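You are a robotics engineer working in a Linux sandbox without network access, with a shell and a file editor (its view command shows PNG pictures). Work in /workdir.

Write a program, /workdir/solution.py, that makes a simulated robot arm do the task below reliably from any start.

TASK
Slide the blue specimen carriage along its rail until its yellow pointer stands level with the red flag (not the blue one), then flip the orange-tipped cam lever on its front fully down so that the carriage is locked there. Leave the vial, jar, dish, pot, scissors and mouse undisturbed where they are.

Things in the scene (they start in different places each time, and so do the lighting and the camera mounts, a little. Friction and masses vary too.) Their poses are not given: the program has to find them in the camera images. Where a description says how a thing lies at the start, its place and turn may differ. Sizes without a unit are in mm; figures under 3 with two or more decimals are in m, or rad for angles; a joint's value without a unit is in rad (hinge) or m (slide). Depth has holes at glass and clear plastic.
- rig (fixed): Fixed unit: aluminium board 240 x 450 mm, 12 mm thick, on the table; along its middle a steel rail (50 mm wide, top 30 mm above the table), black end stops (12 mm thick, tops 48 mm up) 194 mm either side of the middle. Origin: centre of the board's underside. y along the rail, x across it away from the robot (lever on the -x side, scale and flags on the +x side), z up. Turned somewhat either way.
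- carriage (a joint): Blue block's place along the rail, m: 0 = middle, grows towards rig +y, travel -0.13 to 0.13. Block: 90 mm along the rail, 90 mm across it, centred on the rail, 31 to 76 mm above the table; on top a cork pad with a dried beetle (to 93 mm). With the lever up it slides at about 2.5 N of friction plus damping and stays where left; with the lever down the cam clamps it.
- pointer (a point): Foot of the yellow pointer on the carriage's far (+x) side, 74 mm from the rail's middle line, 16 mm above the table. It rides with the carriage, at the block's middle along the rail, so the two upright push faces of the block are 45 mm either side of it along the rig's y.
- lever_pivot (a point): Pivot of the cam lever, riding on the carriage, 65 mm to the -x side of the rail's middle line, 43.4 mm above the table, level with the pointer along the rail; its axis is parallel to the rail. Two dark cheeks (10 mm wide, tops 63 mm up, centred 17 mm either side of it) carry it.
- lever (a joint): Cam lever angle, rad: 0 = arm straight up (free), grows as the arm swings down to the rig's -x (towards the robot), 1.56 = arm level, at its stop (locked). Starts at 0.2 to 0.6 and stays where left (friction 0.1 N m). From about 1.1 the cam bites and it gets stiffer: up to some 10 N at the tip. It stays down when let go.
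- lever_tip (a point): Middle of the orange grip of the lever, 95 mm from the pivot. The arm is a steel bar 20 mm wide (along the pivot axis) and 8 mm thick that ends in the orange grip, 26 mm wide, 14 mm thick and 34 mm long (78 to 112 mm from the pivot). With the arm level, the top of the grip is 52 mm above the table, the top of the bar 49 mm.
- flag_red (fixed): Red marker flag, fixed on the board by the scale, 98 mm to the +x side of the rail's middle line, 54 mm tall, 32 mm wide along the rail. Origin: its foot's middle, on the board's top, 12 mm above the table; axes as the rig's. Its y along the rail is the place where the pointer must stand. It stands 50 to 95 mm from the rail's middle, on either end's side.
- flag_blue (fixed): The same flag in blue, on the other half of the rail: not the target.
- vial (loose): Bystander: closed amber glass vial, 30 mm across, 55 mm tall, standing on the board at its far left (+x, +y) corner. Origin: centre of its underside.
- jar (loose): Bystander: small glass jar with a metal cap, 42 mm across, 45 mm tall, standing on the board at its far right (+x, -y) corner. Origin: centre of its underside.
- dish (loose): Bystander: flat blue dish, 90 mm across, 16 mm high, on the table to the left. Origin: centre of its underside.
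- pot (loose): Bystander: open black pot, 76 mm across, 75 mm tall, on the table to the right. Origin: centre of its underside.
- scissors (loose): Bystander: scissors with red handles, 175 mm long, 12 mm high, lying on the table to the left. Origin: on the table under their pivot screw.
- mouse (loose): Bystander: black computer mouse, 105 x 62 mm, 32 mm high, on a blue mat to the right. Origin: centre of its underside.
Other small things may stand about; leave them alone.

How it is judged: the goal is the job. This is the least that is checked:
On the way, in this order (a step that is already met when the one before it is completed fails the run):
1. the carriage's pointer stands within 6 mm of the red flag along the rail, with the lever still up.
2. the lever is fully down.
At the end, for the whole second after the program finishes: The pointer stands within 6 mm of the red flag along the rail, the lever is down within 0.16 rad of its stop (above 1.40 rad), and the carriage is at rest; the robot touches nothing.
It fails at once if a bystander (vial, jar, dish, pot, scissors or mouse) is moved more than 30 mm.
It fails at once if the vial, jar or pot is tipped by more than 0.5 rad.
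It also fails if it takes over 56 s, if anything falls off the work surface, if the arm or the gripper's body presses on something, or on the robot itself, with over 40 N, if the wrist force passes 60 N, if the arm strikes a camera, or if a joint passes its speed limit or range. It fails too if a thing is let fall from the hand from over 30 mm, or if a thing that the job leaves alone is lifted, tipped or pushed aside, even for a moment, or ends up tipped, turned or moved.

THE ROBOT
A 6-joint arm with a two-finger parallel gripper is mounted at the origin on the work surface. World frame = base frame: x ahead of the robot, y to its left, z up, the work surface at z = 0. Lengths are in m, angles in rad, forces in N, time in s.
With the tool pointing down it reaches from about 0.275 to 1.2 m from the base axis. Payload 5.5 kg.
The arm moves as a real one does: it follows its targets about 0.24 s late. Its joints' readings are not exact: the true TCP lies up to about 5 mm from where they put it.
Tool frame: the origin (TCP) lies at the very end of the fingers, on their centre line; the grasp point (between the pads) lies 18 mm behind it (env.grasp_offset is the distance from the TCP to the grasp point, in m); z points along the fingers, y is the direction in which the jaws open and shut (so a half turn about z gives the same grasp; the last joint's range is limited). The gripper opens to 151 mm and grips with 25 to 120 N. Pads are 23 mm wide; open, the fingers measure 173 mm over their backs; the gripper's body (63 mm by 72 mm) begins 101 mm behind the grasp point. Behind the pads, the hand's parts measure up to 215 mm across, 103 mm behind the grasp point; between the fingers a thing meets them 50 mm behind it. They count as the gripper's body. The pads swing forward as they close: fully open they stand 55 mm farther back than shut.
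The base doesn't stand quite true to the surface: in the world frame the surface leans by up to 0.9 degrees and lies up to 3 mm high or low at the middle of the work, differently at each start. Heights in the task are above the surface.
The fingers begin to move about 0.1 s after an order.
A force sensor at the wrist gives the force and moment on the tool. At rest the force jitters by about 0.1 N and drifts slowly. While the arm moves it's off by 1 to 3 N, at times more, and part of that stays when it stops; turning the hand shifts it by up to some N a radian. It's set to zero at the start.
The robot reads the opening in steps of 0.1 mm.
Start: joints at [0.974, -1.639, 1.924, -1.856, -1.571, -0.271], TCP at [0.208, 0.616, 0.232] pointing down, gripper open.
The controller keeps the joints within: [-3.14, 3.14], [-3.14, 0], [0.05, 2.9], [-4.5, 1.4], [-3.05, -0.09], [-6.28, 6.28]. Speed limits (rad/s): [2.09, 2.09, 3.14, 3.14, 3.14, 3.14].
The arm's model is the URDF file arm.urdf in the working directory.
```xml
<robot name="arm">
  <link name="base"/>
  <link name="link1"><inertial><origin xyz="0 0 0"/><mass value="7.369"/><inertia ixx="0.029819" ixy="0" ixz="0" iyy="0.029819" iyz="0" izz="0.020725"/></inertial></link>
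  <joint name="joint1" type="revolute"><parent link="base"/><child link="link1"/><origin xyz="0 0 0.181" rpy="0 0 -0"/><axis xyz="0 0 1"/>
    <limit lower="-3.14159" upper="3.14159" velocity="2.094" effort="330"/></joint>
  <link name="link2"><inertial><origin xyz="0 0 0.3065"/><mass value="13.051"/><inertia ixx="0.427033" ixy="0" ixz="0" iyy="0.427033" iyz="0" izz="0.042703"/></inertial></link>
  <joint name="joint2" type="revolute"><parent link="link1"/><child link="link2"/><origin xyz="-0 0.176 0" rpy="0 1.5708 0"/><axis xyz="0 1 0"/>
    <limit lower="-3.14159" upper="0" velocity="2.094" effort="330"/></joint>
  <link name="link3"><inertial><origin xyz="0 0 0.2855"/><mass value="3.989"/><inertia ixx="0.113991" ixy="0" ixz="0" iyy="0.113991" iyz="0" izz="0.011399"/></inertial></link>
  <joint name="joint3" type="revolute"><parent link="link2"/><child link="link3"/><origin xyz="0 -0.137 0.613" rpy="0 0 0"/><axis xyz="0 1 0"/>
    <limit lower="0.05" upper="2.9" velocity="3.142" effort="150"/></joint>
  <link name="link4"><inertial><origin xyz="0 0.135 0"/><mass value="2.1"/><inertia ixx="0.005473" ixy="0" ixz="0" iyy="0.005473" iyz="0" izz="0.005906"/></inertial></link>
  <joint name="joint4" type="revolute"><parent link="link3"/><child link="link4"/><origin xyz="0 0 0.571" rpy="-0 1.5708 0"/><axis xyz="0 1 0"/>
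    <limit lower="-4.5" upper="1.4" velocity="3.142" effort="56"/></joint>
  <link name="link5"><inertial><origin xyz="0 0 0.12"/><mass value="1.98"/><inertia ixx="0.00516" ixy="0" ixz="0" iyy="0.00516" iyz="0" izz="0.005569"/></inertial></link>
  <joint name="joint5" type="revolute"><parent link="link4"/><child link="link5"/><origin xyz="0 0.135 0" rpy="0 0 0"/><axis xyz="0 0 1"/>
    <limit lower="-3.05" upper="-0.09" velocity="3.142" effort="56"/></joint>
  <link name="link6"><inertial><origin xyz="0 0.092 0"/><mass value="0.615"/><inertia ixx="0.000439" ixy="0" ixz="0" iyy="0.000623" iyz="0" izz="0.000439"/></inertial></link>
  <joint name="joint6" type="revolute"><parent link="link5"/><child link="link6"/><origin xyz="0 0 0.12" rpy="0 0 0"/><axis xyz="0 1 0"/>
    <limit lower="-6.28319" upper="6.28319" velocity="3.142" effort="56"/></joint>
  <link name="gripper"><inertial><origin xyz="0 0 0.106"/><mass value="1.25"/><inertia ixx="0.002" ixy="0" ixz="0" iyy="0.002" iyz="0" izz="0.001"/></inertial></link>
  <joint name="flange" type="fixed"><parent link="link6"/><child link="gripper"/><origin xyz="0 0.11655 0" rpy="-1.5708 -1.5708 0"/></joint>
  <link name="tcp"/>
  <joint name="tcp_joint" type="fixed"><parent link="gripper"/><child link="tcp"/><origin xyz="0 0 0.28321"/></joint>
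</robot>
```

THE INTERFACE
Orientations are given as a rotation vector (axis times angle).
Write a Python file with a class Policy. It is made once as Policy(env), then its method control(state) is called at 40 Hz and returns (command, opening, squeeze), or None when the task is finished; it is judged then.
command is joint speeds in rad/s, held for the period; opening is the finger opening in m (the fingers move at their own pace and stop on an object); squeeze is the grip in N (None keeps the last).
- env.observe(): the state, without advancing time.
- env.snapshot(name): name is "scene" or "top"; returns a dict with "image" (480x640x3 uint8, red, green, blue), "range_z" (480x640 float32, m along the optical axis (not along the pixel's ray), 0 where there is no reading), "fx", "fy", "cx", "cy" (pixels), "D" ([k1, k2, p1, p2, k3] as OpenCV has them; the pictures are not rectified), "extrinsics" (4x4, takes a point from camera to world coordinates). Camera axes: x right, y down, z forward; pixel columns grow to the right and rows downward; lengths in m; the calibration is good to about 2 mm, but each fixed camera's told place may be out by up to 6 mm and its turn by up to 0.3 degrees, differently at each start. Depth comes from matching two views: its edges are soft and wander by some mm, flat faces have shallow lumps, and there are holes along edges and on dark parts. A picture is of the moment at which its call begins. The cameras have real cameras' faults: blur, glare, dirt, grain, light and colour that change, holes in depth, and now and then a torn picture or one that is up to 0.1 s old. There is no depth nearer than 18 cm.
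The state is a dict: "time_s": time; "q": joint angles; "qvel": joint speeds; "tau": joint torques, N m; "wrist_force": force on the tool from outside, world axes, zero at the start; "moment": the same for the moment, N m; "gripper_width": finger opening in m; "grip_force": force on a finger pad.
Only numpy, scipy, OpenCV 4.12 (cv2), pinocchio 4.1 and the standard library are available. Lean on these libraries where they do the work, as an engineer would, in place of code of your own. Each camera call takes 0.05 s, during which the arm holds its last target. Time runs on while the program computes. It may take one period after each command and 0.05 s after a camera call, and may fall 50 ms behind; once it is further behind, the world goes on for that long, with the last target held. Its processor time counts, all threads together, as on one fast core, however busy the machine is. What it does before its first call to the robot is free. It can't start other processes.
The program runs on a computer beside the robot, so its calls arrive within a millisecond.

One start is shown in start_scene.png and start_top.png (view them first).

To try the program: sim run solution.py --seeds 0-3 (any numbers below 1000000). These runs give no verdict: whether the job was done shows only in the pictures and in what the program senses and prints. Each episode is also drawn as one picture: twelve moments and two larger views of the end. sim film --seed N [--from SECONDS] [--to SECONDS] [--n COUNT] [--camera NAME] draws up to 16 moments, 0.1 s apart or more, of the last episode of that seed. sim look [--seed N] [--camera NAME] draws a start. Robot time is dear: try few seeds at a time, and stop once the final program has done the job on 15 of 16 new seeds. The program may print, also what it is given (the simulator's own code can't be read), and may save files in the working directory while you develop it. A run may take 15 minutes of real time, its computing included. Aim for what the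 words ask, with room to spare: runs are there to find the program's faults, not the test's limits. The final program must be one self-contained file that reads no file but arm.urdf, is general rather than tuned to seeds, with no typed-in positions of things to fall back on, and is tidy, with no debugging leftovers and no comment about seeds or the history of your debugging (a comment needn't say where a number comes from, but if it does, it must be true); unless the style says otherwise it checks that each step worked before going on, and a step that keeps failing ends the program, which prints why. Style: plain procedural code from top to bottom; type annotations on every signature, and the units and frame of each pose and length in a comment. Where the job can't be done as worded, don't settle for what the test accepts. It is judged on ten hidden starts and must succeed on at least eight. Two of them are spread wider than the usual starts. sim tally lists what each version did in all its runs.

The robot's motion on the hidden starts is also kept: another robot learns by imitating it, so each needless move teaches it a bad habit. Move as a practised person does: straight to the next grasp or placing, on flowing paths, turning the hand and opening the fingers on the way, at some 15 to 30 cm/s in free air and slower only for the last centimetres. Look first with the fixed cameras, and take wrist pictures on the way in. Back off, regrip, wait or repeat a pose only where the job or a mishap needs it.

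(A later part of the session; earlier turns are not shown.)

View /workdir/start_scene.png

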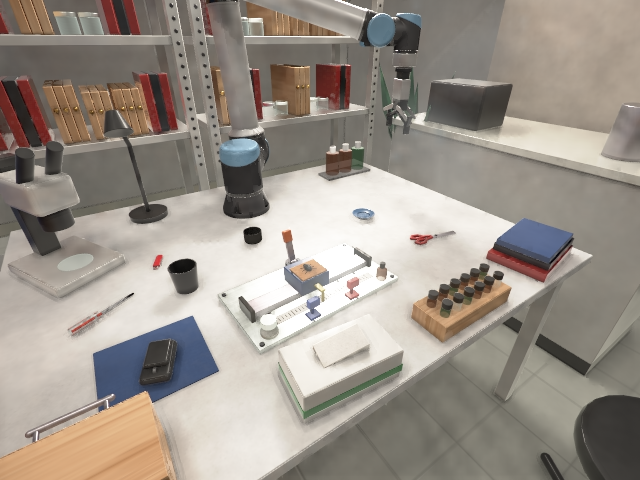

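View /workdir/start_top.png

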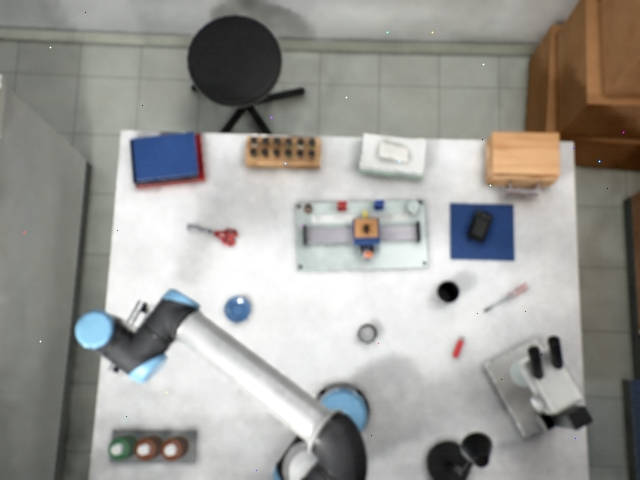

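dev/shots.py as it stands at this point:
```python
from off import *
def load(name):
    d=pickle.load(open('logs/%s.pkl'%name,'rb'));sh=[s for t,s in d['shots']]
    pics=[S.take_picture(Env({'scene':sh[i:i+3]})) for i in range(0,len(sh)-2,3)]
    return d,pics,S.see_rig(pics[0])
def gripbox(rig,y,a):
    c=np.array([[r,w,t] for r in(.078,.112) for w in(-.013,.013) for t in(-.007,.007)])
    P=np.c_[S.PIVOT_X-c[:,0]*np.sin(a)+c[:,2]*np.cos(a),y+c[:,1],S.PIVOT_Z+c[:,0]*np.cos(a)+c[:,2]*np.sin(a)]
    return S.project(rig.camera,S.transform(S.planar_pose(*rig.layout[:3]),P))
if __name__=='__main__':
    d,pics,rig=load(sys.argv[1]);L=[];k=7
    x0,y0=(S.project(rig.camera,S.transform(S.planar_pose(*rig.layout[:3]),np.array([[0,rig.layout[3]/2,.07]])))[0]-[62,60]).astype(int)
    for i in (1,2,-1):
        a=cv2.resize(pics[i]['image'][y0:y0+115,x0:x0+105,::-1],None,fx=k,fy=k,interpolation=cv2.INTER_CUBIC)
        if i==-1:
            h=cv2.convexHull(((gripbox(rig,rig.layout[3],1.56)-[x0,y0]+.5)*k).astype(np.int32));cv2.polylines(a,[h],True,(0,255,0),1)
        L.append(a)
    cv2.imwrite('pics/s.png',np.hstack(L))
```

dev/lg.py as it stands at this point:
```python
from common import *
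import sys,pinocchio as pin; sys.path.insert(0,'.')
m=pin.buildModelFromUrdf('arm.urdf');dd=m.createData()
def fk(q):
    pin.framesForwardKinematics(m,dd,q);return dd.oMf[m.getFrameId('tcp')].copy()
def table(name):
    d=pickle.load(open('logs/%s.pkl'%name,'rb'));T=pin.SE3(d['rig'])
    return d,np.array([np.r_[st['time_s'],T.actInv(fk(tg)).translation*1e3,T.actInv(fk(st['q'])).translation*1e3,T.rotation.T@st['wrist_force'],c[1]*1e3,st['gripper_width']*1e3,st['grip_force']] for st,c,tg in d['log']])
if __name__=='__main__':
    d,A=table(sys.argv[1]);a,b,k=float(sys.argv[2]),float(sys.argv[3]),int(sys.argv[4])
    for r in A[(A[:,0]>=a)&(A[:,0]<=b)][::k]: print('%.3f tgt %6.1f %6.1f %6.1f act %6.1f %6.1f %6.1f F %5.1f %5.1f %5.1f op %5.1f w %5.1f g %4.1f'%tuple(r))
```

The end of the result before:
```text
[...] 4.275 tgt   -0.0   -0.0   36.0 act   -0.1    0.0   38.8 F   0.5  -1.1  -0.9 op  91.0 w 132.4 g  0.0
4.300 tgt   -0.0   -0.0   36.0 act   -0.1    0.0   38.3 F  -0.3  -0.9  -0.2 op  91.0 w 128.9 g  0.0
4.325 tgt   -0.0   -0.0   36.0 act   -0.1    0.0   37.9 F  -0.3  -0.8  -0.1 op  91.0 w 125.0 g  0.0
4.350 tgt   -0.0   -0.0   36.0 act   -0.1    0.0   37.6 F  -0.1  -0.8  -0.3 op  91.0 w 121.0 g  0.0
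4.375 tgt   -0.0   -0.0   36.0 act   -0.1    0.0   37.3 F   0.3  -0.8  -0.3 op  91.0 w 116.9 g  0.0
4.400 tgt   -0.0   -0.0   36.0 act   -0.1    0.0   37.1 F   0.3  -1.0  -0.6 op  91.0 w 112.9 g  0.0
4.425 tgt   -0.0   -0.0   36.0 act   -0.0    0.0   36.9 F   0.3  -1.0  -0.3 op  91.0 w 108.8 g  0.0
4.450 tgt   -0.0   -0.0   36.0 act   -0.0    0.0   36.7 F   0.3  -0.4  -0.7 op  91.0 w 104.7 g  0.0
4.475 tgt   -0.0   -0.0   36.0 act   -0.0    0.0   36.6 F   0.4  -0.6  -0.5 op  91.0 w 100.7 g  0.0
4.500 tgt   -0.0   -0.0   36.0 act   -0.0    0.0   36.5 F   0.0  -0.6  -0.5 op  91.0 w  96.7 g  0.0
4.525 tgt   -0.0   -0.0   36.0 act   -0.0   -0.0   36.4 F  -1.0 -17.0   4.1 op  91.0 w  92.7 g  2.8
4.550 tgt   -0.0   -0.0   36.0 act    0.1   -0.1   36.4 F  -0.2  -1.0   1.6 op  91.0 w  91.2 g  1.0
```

```bash
cd /workdir; cat > dev/ov.py <<'E'
from shots import *
rows=[]
for n in sys.argv[1:]:
    d,pics,rig=load(n);k=8;L=[];from lg import table;_,A=table(n);ts=[t for t,s in d['shots']][::3]
    x0,y0=(S.project(rig.camera,S.transform(S.planar_pose(*rig.layout[:3]),np.array([[.06,rig.layout[3]*.6,.05]])))[0]-[38,34]).astype(int)
    for i in (0,1,2,-1):
        y=S.see_carriage(pics[i],rig,A[np.argmin(abs(A[:,0]-ts[i])),5]/1e3) if i else 0
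        im=pics[i]['image'][y0:y0+62,x0:x0+66]
        a=cv2.resize(im[...,::-1],None,fx=k,fy=k,interpolation=cv2.INTER_CUBIC)
        Q=S.rig_faces(rig.camera,rig.layout,y)
        for q in Q: cv2.polylines(a,[cv2.convexHull(((q.reshape(-1,2)-[x0,y0]+.5)*k).astype(np.int32))],True,(0,200,0),1)
        L.append(a)
    rows.append(np.hstack(L))
cv2.imwrite('pics/s.png',np.vstack(rows))
E
python3 dev/ov.py 679871759878 638609755646 389478273652; python3 -c "
import cv2,numpy as np,glob
L=[]
for s in (6,9):
    a=cv2.imread(sorted(glob.glob('pics/film_*_%d.png'%s))[-1])[675:,:600]
    L.append(cv2.resize(a[170:280,205:345],None,fx=7,fy=7,interpolation=cv2.INTER_CUBIC))
cv2.imwrite('pics/t.png',np.hstack(L))"
```

View /workdir/pics/s.png

View /workdir/pics/t.png

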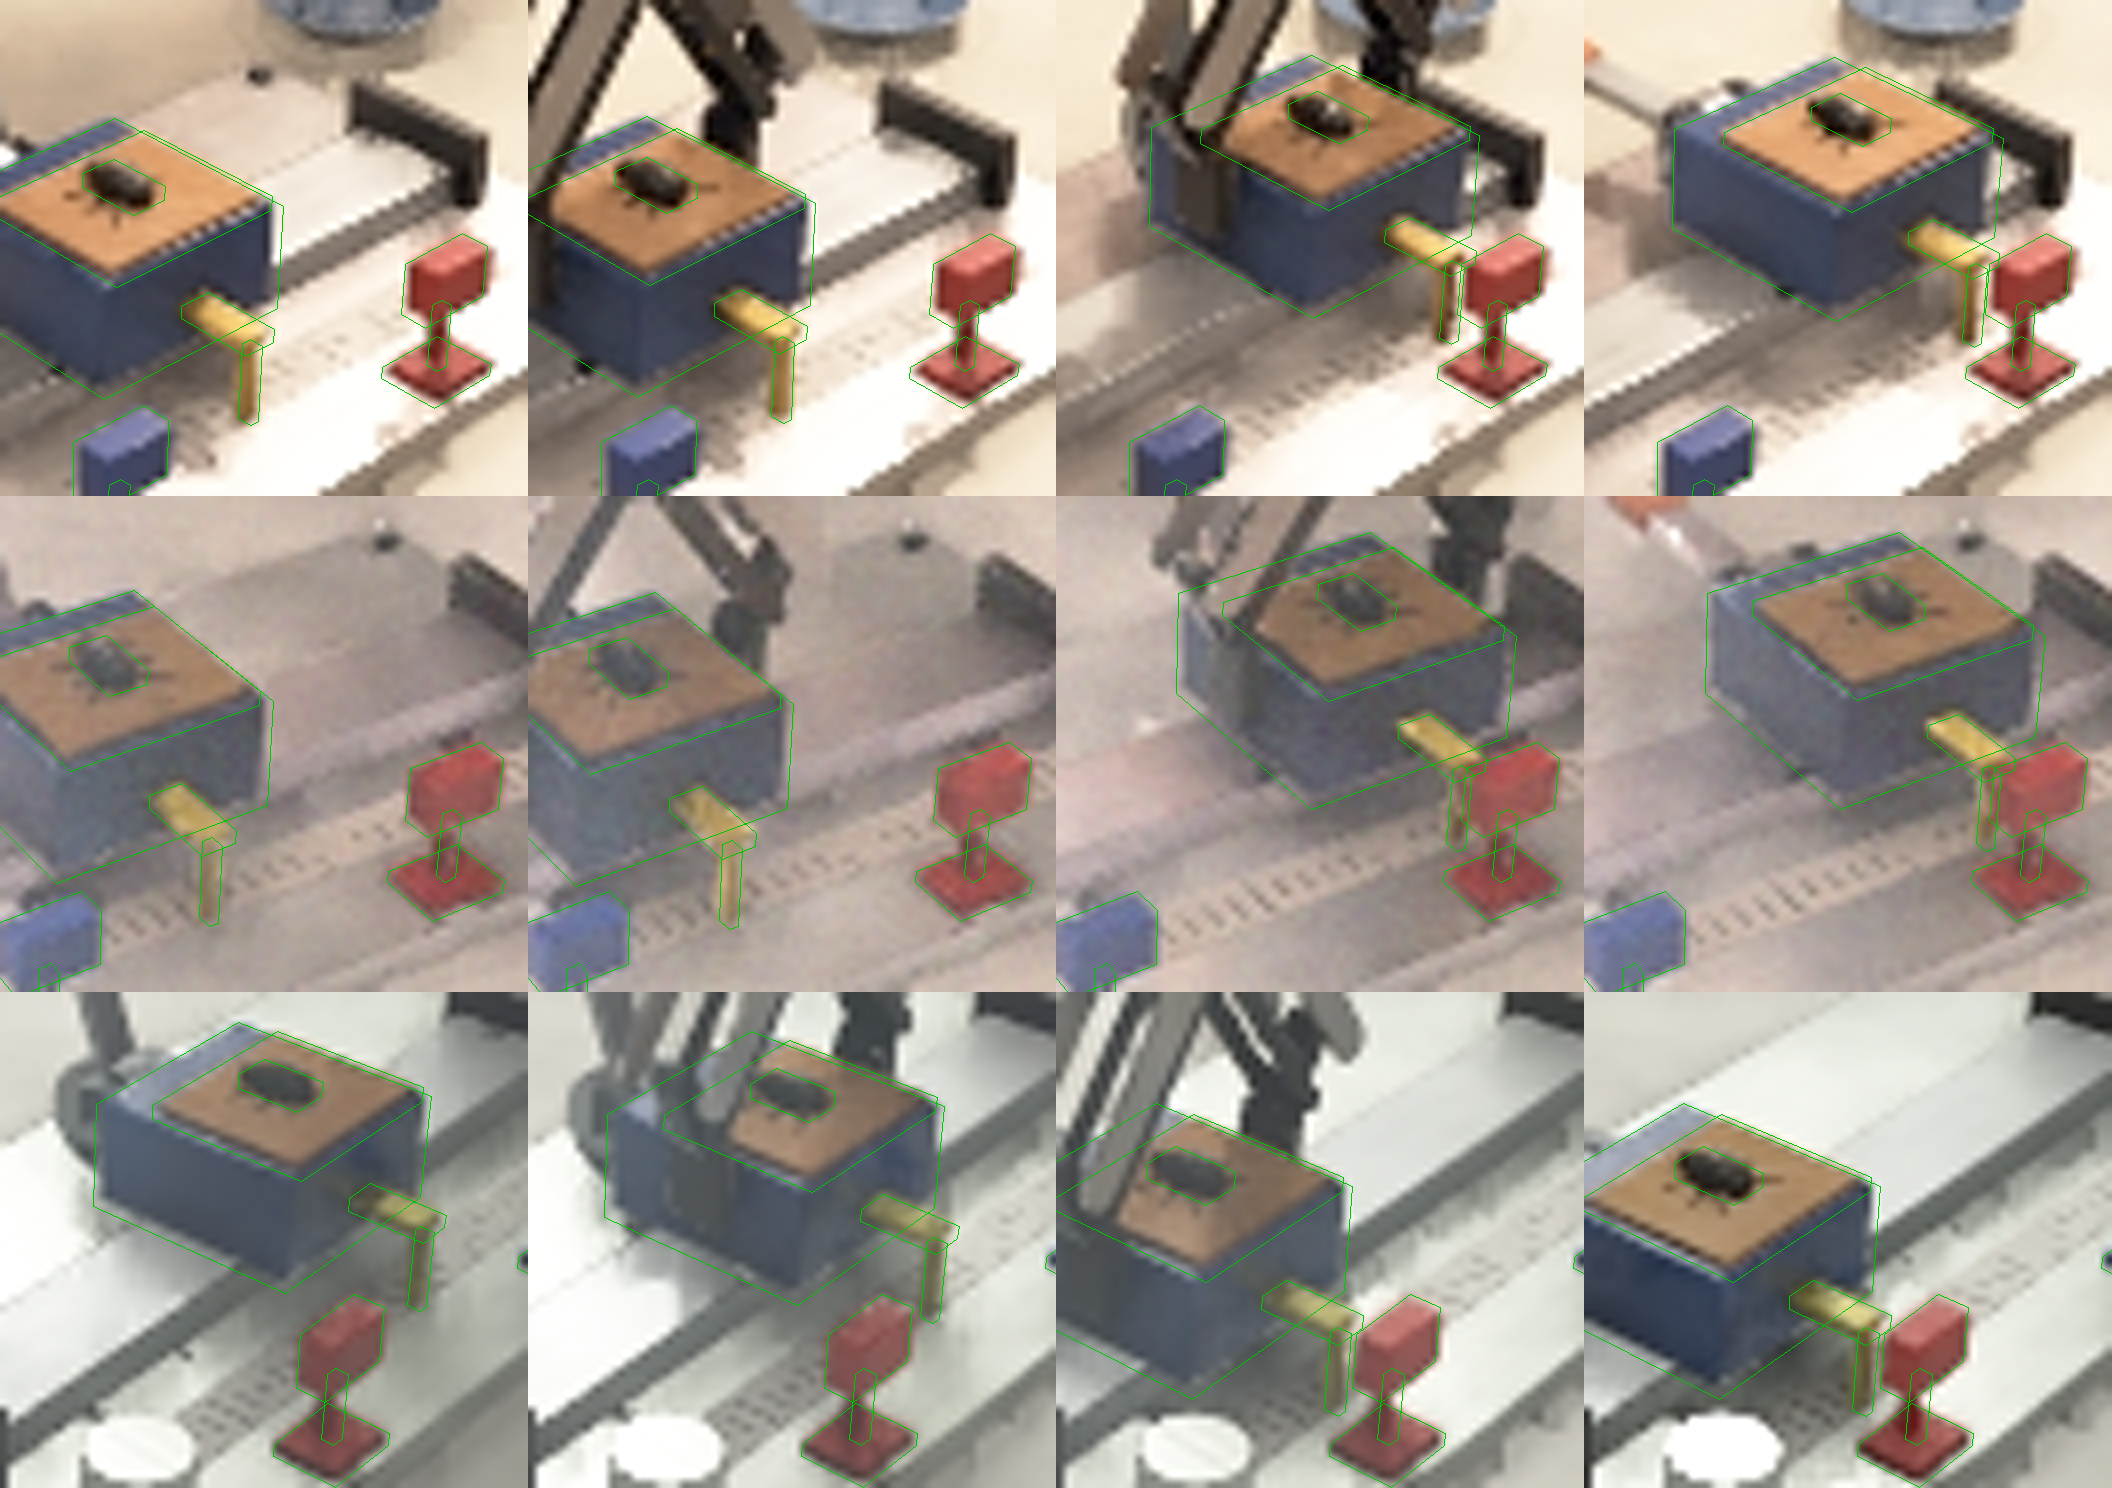

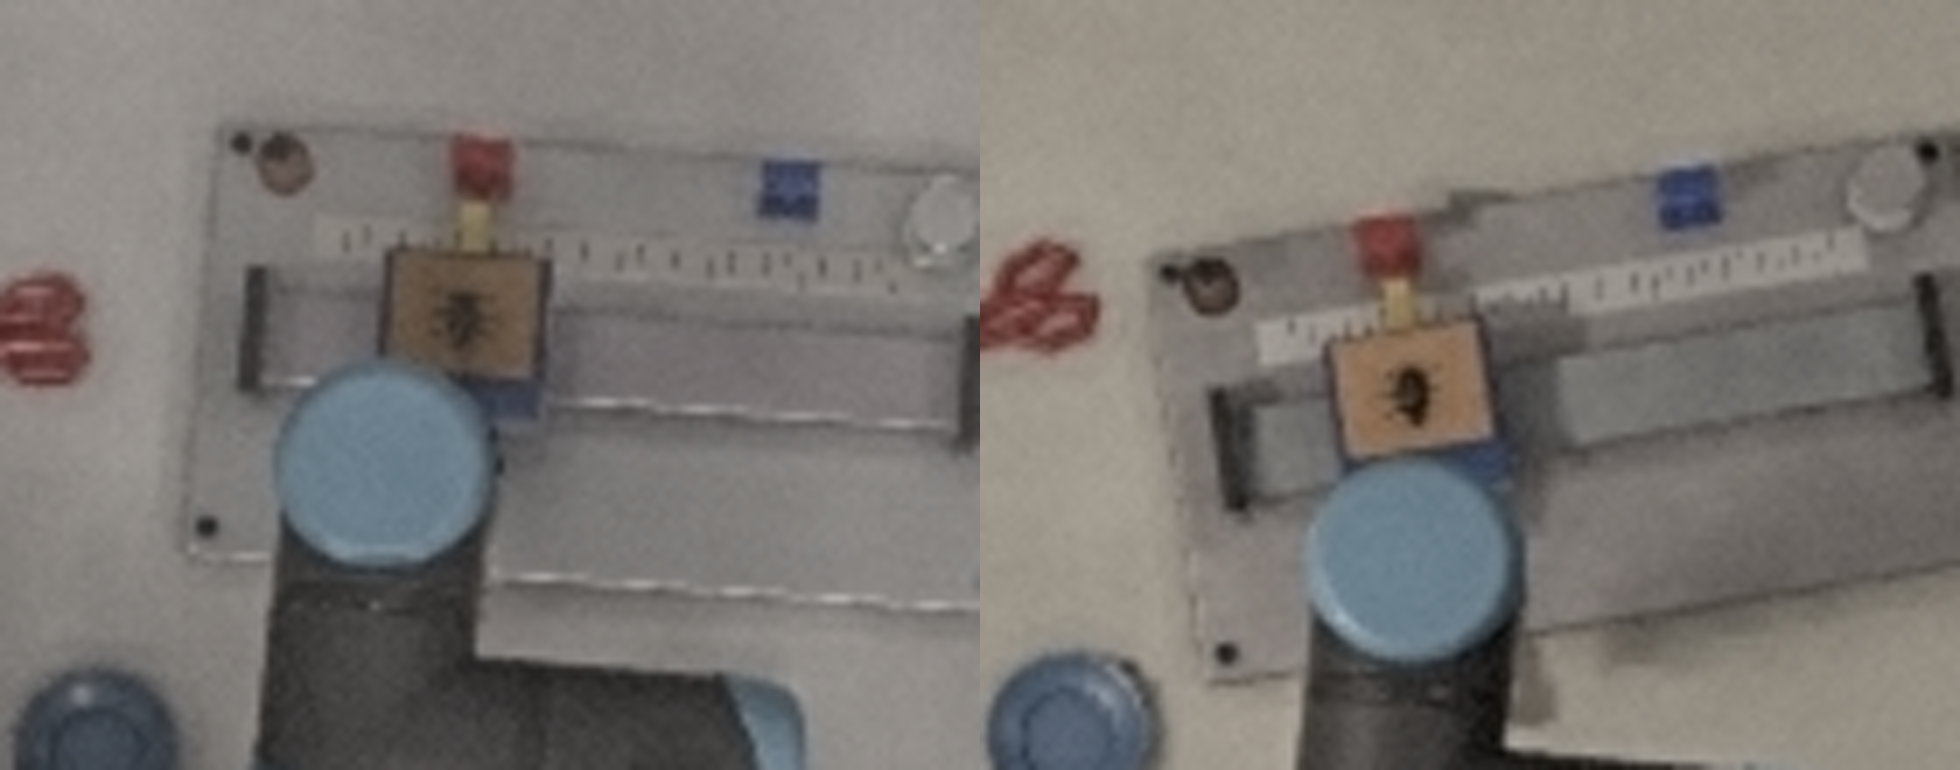

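```bash
cd /workdir; cat > dev/truth.py <<'E'
from shots import *
import pinocchio as pin
# top-camera reference for (flag y - carriage y): mirror-symmetry centres in the rectified picture
def centre(prof,ys,c,hw):
    # place where a soft box of half width hw fits the profile best, with free level and sloped background
    best=[]
    cs=c+np.arange(-.006,.006,.0001)
    from scipy.special import expit
    for s in (.002,.003,.004,.005):
      for dw in (-.002,0,.002):
        for k in cs:
            w=abs(ys-c)<hw+.016;d=ys[w]-k
            A=np.c_[expit((d+hw+dw)/s)-expit((d-hw-dw)/s),np.ones(w.sum())]
            best.append((np.linalg.lstsq(A,prof[w],rcond=None)[1][0],k))
    return min(best)[1]
def truth(shots,rig):
    p=dict(shots[0]);p['image']=np.mean([cv2.medianBlur(s['image'],3) for s in shots],0).astype(np.float32)
    cam,tab,h=S.find_table(p);E=np.array(p['extrinsics'])
    cam.in_table=pin.SE3(E)
    r,g,b=cv2.split(p['image']/cam.white);red=r-g-.0*b;blue=b-(r+g)/2;cork=r-b
    lay=rig.layout.copy()
    def at(m,X,Y,z): return S.sample(cam,m,S.transform(S.planar_pose(*lay[:3]),np.dstack([X,Y,X*0+z])))
    X,Y=np.mgrid[-.08:.1:.001,-.09:.09:.001];m=cv2.blur(at(cork,X,Y,.082),(67,79));m[(abs(X)>.045)|(abs(Y)>.04)]=-9;i=m.argmax()
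    lay[:2]=S.planar_pose(*lay[:3]).act(np.array([X.flat[i]-.011,Y.flat[i],0]))[:2]
    X,Y=np.mgrid[-.015:.038:.001,-.07:.07:.001];c=centre(at(cork,X,Y,.082).mean(0),Y[0],0,.0395);o=[]
    for k,m in((3,red),(4,blue)):
        X,Y=np.mgrid[.085:.113:.001,-.16:.16:.001];o.append(centre(at(m,X,Y,.045).mean(0),Y[0],lay[k]+c,.016)-c)
    return np.array(o)
if __name__=='__main__':
    D=[]
    for f in sorted(glob.glob('data/*.pkl')):
        d=pickle.load(open(f,'rb'));p=S.take_picture(Env(d));rig=S.see_rig(p);t=truth(d['top'],rig)
        D.append((p,rig,t));print(rig.layout[2:],((rig.layout[3:]-t)*1e3).round(1))
    pickle.dump(D,open('dev/truth.pkl','wb'));e=np.array([r.layout[3:]-t for p,r,t in D])*1e3;print(e.mean(0),e.std(0))
E
export OMP_NUM_THREADS=1 OPENBLAS_NUM_THREADS=1; python3 dev/truth.py
```

```text
[ 0.0461 -0.0965  0.0634] [0.5 1.3]
[-0.2492 -0.0637  0.0813] [-2.1 -1.1]
[ 0.2261 -0.0903  0.0696] [4.5 1.3]
[-0.2101 -0.0667  0.0807] [ 0.6 -0.5]
[-0.0625  0.0864 -0.0809] [1.  1.7]
[-0.1143  0.0738 -0.0425] [0.1 1.4]
[-0.1403 -0.0576  0.1064] [0.6 0.8]
[-0.2087 -0.075   0.0619] [1.6 1.4]
[ 0.1366  0.0626 -0.0788] [1.4 1.9]
[-0.2335  0.1018 -0.0577] [ 0.3 -1.2]
[-0.1782 -0.0435  0.0638] [ 0.4 -0.1]
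[ 0.1335  0.0765 -0.0882] [-1.6 -1.6]
[-0.1606 -0.0685  0.0485] [2.3 3.1]
[ 0.1786  0.0869 -0.0578] [2.4 0.7]
[-0.1255 -0.0439  0.0989] [-0.1 -1.5]
[-0.2357  0.0674 -0.0415] [1.9 0.5]
[-0.0762 -0.0707  0.0392] [0.9 1.5]
[-0.0673  0.0748 -0.0863] [0.4 0.3]
[-0.2159  0.0875 -0.0767] [0.4 0.5]
[-0.2193  0.0718 -0.0633] [-0.2  1.6]
[ 0.0065  0.0631 -0.0643] [-0.1  0.5]
[-0.2085  0.1062 -0.0527] [2.6 1. ]
[ 0.0736  0.1092 -0.056 ] [2.  0.6]
[-0.1956 -0.0728  0.089 ] [2.2 2.7]
[0.9167 0.7   ] [1.3732 1.2042]
```

```bash
cd /workdir; cat > dev/var.py <<'E'
from shots import *
from scipy.optimize import least_squares
from scipy.special import expit
from multiprocessing import Pool
D=pickle.load(open('dev/truth.pkl','rb'))
def cover(faces,pixels,blur):
    edges = np.roll(faces, -1, axis=2) - faces
    normals = edges[..., ::-1] * [1, -1] / np.linalg.norm(edges, axis=-1, keepdims=True)
    normals *= np.sign((normals * (faces.mean(axis=2, keepdims=True) - faces)).sum(-1, keepdims=True))
    offsets = (normals * faces).sum(-1, keepdims=True)
    low, high = faces.min(axis=(1, 2)) - 4, faces.max(axis=(1, 2)) + 4
    u, v = pixels.T
    cover, uncovered = np.zeros((len(faces), 3, len(pixels))), np.ones(len(pixels))
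    for i in range(len(faces)):
        close = np.flatnonzero((u > low[i, 0]) & (u < high[i, 0]) & (v > low[i, 1]) & (v < high[i, 1]))
        inside = expit((normals[i] @ pixels[close].T - offsets[i]) / blur)
        share = (inside[:, :2] + inside[:, 2:] - 1).clip(0).prod(axis=1)
        cover[i][:, close] = share * uncovered[close]
        uncovered[close] *= (1 - share.sum(axis=0)).clip(0)
    return cover,uncovered
G=np.eye(6)[[0,0,0,1,1,1,2,2,3,4,5]]
def misfit(faces,px,y,lum,blur,o):
    c,un=cover(faces,px,blur)
    if o.get('box'): part=c.sum(1)
    else: part=G.T@c.sum(1)
    bg=[np.ones(len(px))]
    if o.get('bg'):
        u=(px-px.mean(0))/30;bg=[un,un*u[:,0],un*u[:,1],un*lum]
    A=np.vstack([c.reshape(-1,len(px)),part,bg]);reg=np.r_[np.full(33,o['lam']),np.full(len(A)-33,.01)]
    return (A.T@np.linalg.solve(A@A.T+np.diag(reg),A@y)-y).ravel()
def fit(cam,p,x,drawn,cmp,o):
    for blur,m in((1,4),(o.get('blur',.5),2),(o.get('blur',.5),2)):
        px=S.pixels_near(cmp(x),(480,640),m);im=p['image'][px[:,1],px[:,0]]/cam.white;r,g,b=im.T;lum=im.mean(1);y=np.c_[r-g,b-(r+g)/2]
        if o.get('norm'): y=y/(lum[:,None]+o['norm'])*(.5+o['norm'])
        x=x+least_squares(lambda s:misfit(drawn(x+s),px,y,lum,blur,o),np.zeros(len(x)),x_scale='jac',loss='soft_l1',f_scale=o.get('fs',.08),ftol=3e-4,max_nfev=12).x
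    return x
def run(o):
    E=[];Yaw=[]
    for p,rig,t in D:
        cam=rig.camera;F=lambda l:S.rig_faces(cam,l,0.)
        l=fit(cam,p,rig.layout,F,F,o);e=[]
        for B in (S.CARRIAGE_FRONT,S.CARRIAGE[:2]):
            e.append(fit(cam,p,np.zeros(1),lambda y:S.rig_faces(cam,l,y[0]),lambda y:S.box_faces(cam,l,[(B,y[0])]),o)[0])
        E.append(np.r_[l[3:]-t,l[3]-t[0]-np.array(e),(l[3]-t[0])-(l[4]-t[1])]*1e3)
    E=np.array(E);return '%s\n  mean %s std %s maxdev %s'%(o,E.mean(0).round(2),E.std(0).round(2),abs(E-E.mean(0)).max(0).round(1))
if __name__=='__main__':
    O=[dict(lam=.01),dict(lam=3),dict(lam=15),dict(lam=100),dict(lam=.01,bg=1),dict(lam=3,bg=1),dict(lam=15,bg=1),dict(lam=100,bg=1),dict(lam=15,bg=1,norm=.3),dict(lam=100,bg=1,norm=.3),dict(lam=15,norm=.3),dict(lam=15,bg=1,fs=.03)]
    print('red, blue, red-front, red-pointer, red-blue')
    for r in Pool(4).map(run,O): print(r)
E
export OMP_NUM_THREADS=1 OPENBLAS_NUM_THREADS=1; python3 dev/var.py
```

```text
red, blue, red-front, red-pointer, red-blue
{'lam': 0.01}
  mean [1.04 0.73 1.33 1.31 0.31] std [1.26 1.23 1.26 1.26 1.27] maxdev [3.5 2.6 3.4 3.3 2.8]
{'lam': 3}
  mean [1.23 0.93 1.43 1.41 0.31] std [1.26 1.21 1.26 1.27 1.17] maxdev [3.7 2.6 3.4 3.3 2.8]
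{'lam': 15}
  mean [1.43 1.29 1.52 1.52 0.14] std [1.25 1.22 1.19 1.19 1.05] maxdev [3.8 3.  3.2 3.2 2.2]
{'lam': 100}
  mean [ 1.4   1.52  1.52  1.64 -0.12] std [1.12 1.26 1.09 1.15 1.03] maxdev [2.8 3.2 3.  3.  2.2]
{'lam': 0.01, 'bg': 1}
  mean [1.   0.59 1.32 1.22 0.41] std [1.23 1.32 1.22 1.25 1.1 ] maxdev [3.5 3.  3.5 3.6 2.3]
{'lam': 3, 'bg': 1}
  mean [1.19 0.84 1.39 1.33 0.35] std [1.26 1.33 1.26 1.27 1.08] maxdev [3.5 3.4 3.5 3.5 2.3]
{'lam': 15, 'bg': 1}
  mean [1.37 1.21 1.46 1.43 0.16] std [1.26 1.31 1.21 1.21 1.03] maxdev [3.8 3.4 3.4 3.4 2. ]
{'lam': 100, 'bg': 1}
  mean [ 1.34  1.43  1.44  1.56 -0.09] std [1.15 1.28 1.12 1.19 1.  ] maxdev [3.1 3.4 3.2 3.3 2.3]
{'lam': 15, 'bg': 1, 'norm': 0.3}
  mean [1.39 1.26 1.57 1.48 0.13] std [1.23 1.28 1.23 1.24 1.08] maxdev [3.5 3.3 3.5 3.5 2.2]
{'lam': 100, 'bg': 1, 'norm': 0.3}
  mean [ 1.31  1.38  1.51  1.62 -0.07] std [1.14 1.3  1.14 1.21 1.04] maxdev [3.2 3.6 3.3 3.3 2.3]
{'lam': 15, 'norm': 0.3}
  mean [1.39 1.26 1.58 1.52 0.12] std [1.23 1.24 1.21 1.23 1.1 ] maxdev [3.5 3.2 3.4 3.3 2.3]
{'lam': 15, 'bg': 1, 'fs': 0.03}
  mean [1.41 1.25 1.51 1.48 0.16] std [1.27 1.33 1.21 1.22 1.03] maxdev [3.8 3.5 3.4 3.4 1.9]
```

```bash
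cd /workdir; cat > dev/cal2.py <<'E'
from var import *
import pinocchio as pin
DIM=dict(hx=6,hz0=44,fx=13,fz=17,pw=2.5,cx0=-23,cx1=44,cy=39.5,cz=81,ax1=78,ay=7,az0=49,az1=54.5,nx=3,ny=2,bx0=-7,bx1=20,by=8,bz=88,kx0=-45,kx1=45,ky=45,kz0=31,hy=16,fy=16)
def parts(D):
    F=np.array([[98-D['hx'],98+D['hx'],D['hy'],D['hz0'],66],[98-D['pw'],98+D['pw'],D['pw'],D['fz'],D['hz0']],[98-D['fx'],98+D['fx'],D['fy'],12,D['fz']]])/1e3
    C=np.array([[45,D['ax1'],D['ay'],D['az0'],D['az1']],[74-D['nx'],74+D['nx'],D['ny'],16,D['az0']],[D['bx0'],D['bx1'],D['by'],D['cz'],D['bz']],[D['cx0'],D['cx1'],D['cy'],76,D['cz']],[D['kx0'],D['kx1'],D['ky'],D['kz0'],76]])/1e3
    return F,C
def faces(cam,l,D):
    F,C=parts(D);return S.box_faces(cam,l,[(F,l[3]),(F,l[4]),(C,0.)])
o=dict(lam=100)
fs=sorted(glob.glob('data/*.pkl'))
def data(cam,im,l,Dm,m):
    px=S.pixels_near(faces(cam,l,Dm),(480,640),m);r,g,b=(im[px[:,1],px[:,0]]/cam.white).T;return px,np.c_[r-g,b-(r+g)/2]
def one(a):
    i,Dm,x=a;p,rig,t=D[i];d=pickle.load(open(fs[i],'rb'));tp=dict(d['top'][0]);tp['image']=np.median([s['image'] for s in d['top']],0)
    tc,_,_=S.find_table(tp);E=np.array(tp['extrinsics']);tc.in_table=pin.SE3(E)
    if x is None:
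        l=rig.layout.copy();px,y=data(tc,tp['image'],l,Dm,9)
        s=least_squares(lambda s:misfit(faces(tc,l+np.r_[s,0,0,0],Dm),px,y,0,1.5,o),np.zeros(2),x_scale='jac').x
        x=np.r_[l,s,0,.5,1.]
    lt=lambda x:x[:5]+np.r_[x[5:8],0,0]
    ps,ys=data(rig.camera,p['image'],x[:5],Dm,2);pt,yt=data(tc,tp['image'],lt(x),Dm,3)
    def f(x,Dm): return np.r_[misfit(faces(rig.camera,x[:5],Dm),ps,ys,0,x[8],o),misfit(faces(tc,lt(x),Dm),pt,yt,0,x[9],o),x[7]*30]
    x=x+least_squares(lambda s:f(x+s,Dm),np.zeros(10),x_scale='jac',loss='soft_l1',f_scale=.08,ftol=1e-4).x
    r=f(x,Dm);w=(1+(r/.08)**2)**-.25
    J=np.array([(f(x,{**Dm,k:Dm[k]+.02})-r)/.02 for k in Dm]).T*w[:,None];Jp=np.array([(f(x+e*1e-5,Dm)-r)/1e-5 for e in np.eye(10)]).T*w[:,None]
    J-=Jp@np.linalg.lstsq(Jp,J,rcond=None)[0]
    return x,J.T@J,J.T@(r*w),(r*w)@(r*w)
if __name__=='__main__':
    Dm=dict(DIM);X=[None]*len(D);P=Pool(4)
    for it in range(8):
        R=P.map(one,[(i,Dm,X[i]) for i in range(len(D))]);X=[r[0] for r in R]
        st=-np.linalg.solve(sum(r[1] for r in R)+.003*np.eye(len(Dm)),sum(r[2] for r in R))
        for k,s in zip(Dm,st): Dm[k]=round(float(Dm[k]+np.clip(s,-2,2)),2)
        print(round(sum(r[3] for r in R),2),flush=True)
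    print(Dm);print(np.array(X)[:,5:].mean(0),np.array(X)[:,5:].std(0))
    S.FLAG,S.CARRIAGE=parts(Dm);print(S.FLAG*1e3,S.CARRIAGE*1e3)
    for oo in (dict(lam=100),dict(lam=100,bg=1),dict(lam=1000),dict(lam=15)): print(run(oo))
E
export OMP_NUM_THREADS=1 OPENBLAS_NUM_THREADS=1; python3 dev/cal2.py
```

```text
180.38
144.17
129.91
126.26
125.72
125.55
125.44
125.39
{'hx': 6.39, 'hz0': 43.6, 'fx': 11.98, 'fz': 17.45, 'pw': 0.99, 'cx0': -25.61, 'cx1': 39.13, 'cy': 39.93, 'cz': 79.03, 'ax1': 71.88, 'ay': 6.28, 'az0': 45.75, 'az1': 53.51, 'nx': 0.54, 'ny': 2.36, 'bx0': -9.67, 'bx1': 15.69, 'by': 8.88, 'bz': 85.09, 'kx0': -44.87, 'kx1': 38.83, 'ky': 43.64, 'kz0': 30.51, 'hy': 14.67, 'fy': 15.02}
[ 0.0025 -0.0009  0.0011  0.4869  1.1313] [0.007  0.0072 0.0034 0.0432 0.242 ]
[[ 91.61 104.39  14.67  43.6   66.  ]
 [ 97.01  98.99   0.99  17.45  43.6 ]
 [ 86.02 109.98  15.02  12.    17.45]] [[ 45.    71.88   6.28  45.75  53.51]
 [ 73.46  74.54   2.36  16.    45.75]
 [ -9.67  15.69   8.88  79.03  85.09]
 [-25.61  39.13  39.93  76.    79.03]
 [-44.87  38.83  43.64  30.51  76.  ]]
{'lam': 100}
  mean [-0.12 -0.02  0.04  0.42 -0.1 ] std [0.97 1.17 0.93 0.98 1.  ] maxdev [2.6 3.3 2.7 2.8 1.9]
{'lam': 100, 'bg': 1}
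  mean [-0.17 -0.12 -0.03  0.33 -0.05] std [0.98 1.26 0.97 1.01 0.95] maxdev [2.7 3.3 2.8 3.  2. ]
{'lam': 1000}
  mean [-0.19 -0.06  0.07  0.42 -0.13] std [0.95 1.18 0.91 0.97 1.  ] maxdev [2.5 3.4 2.6 2.8 1.9]
{'lam': 15}
  mean [-0.02 -0.03  0.13  0.55  0.01] std [0.99 1.14 0.95 1.04 0.99] maxdev [2.8 3.1 2.9 3.  2.4]
```

```bash
cd /workdir; sed -i "s/^DIM=.*/DIM=dict(hx=6,hz0=44,fx=12,fz=17,cx0=-25,cx1=39,cy=40,cz=79,ax1=74,ay=6.3,az0=47,az1=53.5,nc=72,nx=2,bx0=-9,bx1=16,by=8,bz=86,kx0=-45,kx1=40,ky=44,kz0=31,hy=15,fy=15,hc=98,hz1=66,kz1=76)/; s/D\['pw'\]/2.5/g; s/D\['ny'\]/2/; s/74-D\['nx'\],74+D/D['nc']-D['nx'],D['nc']+D/; s/\[\[45,D/[[D['kx1'],D/; s/98-D\['hx'\],98+D\['hx'\]/D['hc']-D['hx'],D['hc']+D['hx']/; s/D\['hz0'\],66/D['hz0'],D['hz1']/; s/D\['cy'\],76/D['cy'],D['kz1']/; s/D\['kz0'\],76/D['kz0'],D['kz1']/; s/,dict(lam=100,bg=1),dict(lam=1000),dict(lam=15)/,dict(lam=1000)/" dev/cal2.py; export OMP_NUM_THREADS=1 OPENBLAS_NUM_THREADS=1; python3 dev/cal2.py
```

```text
131.21
120.9
118.87
118.71
118.72
118.67
118.64
118.64
{'hx': 7.18, 'hz0': 45.56, 'fx': 11.67, 'fz': 17.9, 'cx0': -25.69, 'cx1': 41.26, 'cy': 40.61, 'cz': 78.88, 'ax1': 72.8, 'ay': 7.55, 'az0': 48.33, 'az1': 51.33, 'nc': 71.13, 'nx': 2.44, 'bx0': -8.14, 'bx1': 15.57, 'by': 8.24, 'bz': 86.44, 'kx0': -42.81, 'kx1': 40.72, 'ky': 43.42, 'kz0': 31.99, 'hy': 14.72, 'fy': 14.97, 'hc': 99.11, 'hz1': 65.86, 'kz1': 78.48}
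[ 0.0013 -0.0004  0.0002  0.4745  1.1088] [0.007  0.0073 0.0038 0.0396 0.2102]
[[ 91.93 106.29  14.72  45.56  65.86]
 [ 95.5  100.5    2.5   17.9   45.56]
 [ 86.33 109.67  14.97  12.    17.9 ]] [[ 40.72  72.8    7.55  48.33  51.33]
 [ 68.69  73.57   2.    16.    48.33]
 [ -8.14  15.57   8.24  78.88  86.44]
 [-25.69  41.26  40.61  78.48  78.88]
 [-42.81  40.72  43.42  31.99  78.48]]
{'lam': 100}
  mean [-0.71 -0.64 -0.79 -0.81 -0.07] std [0.97 1.18 0.93 0.95 1.  ] maxdev [2.4 3.1 2.4 2.4 2. ]
{'lam': 1000}
  mean [-0.72 -0.61 -0.76 -0.78 -0.11] std [0.97 1.19 0.93 0.95 1.  ] maxdev [2.3 3.1 2.3 2.3 2. ]
```

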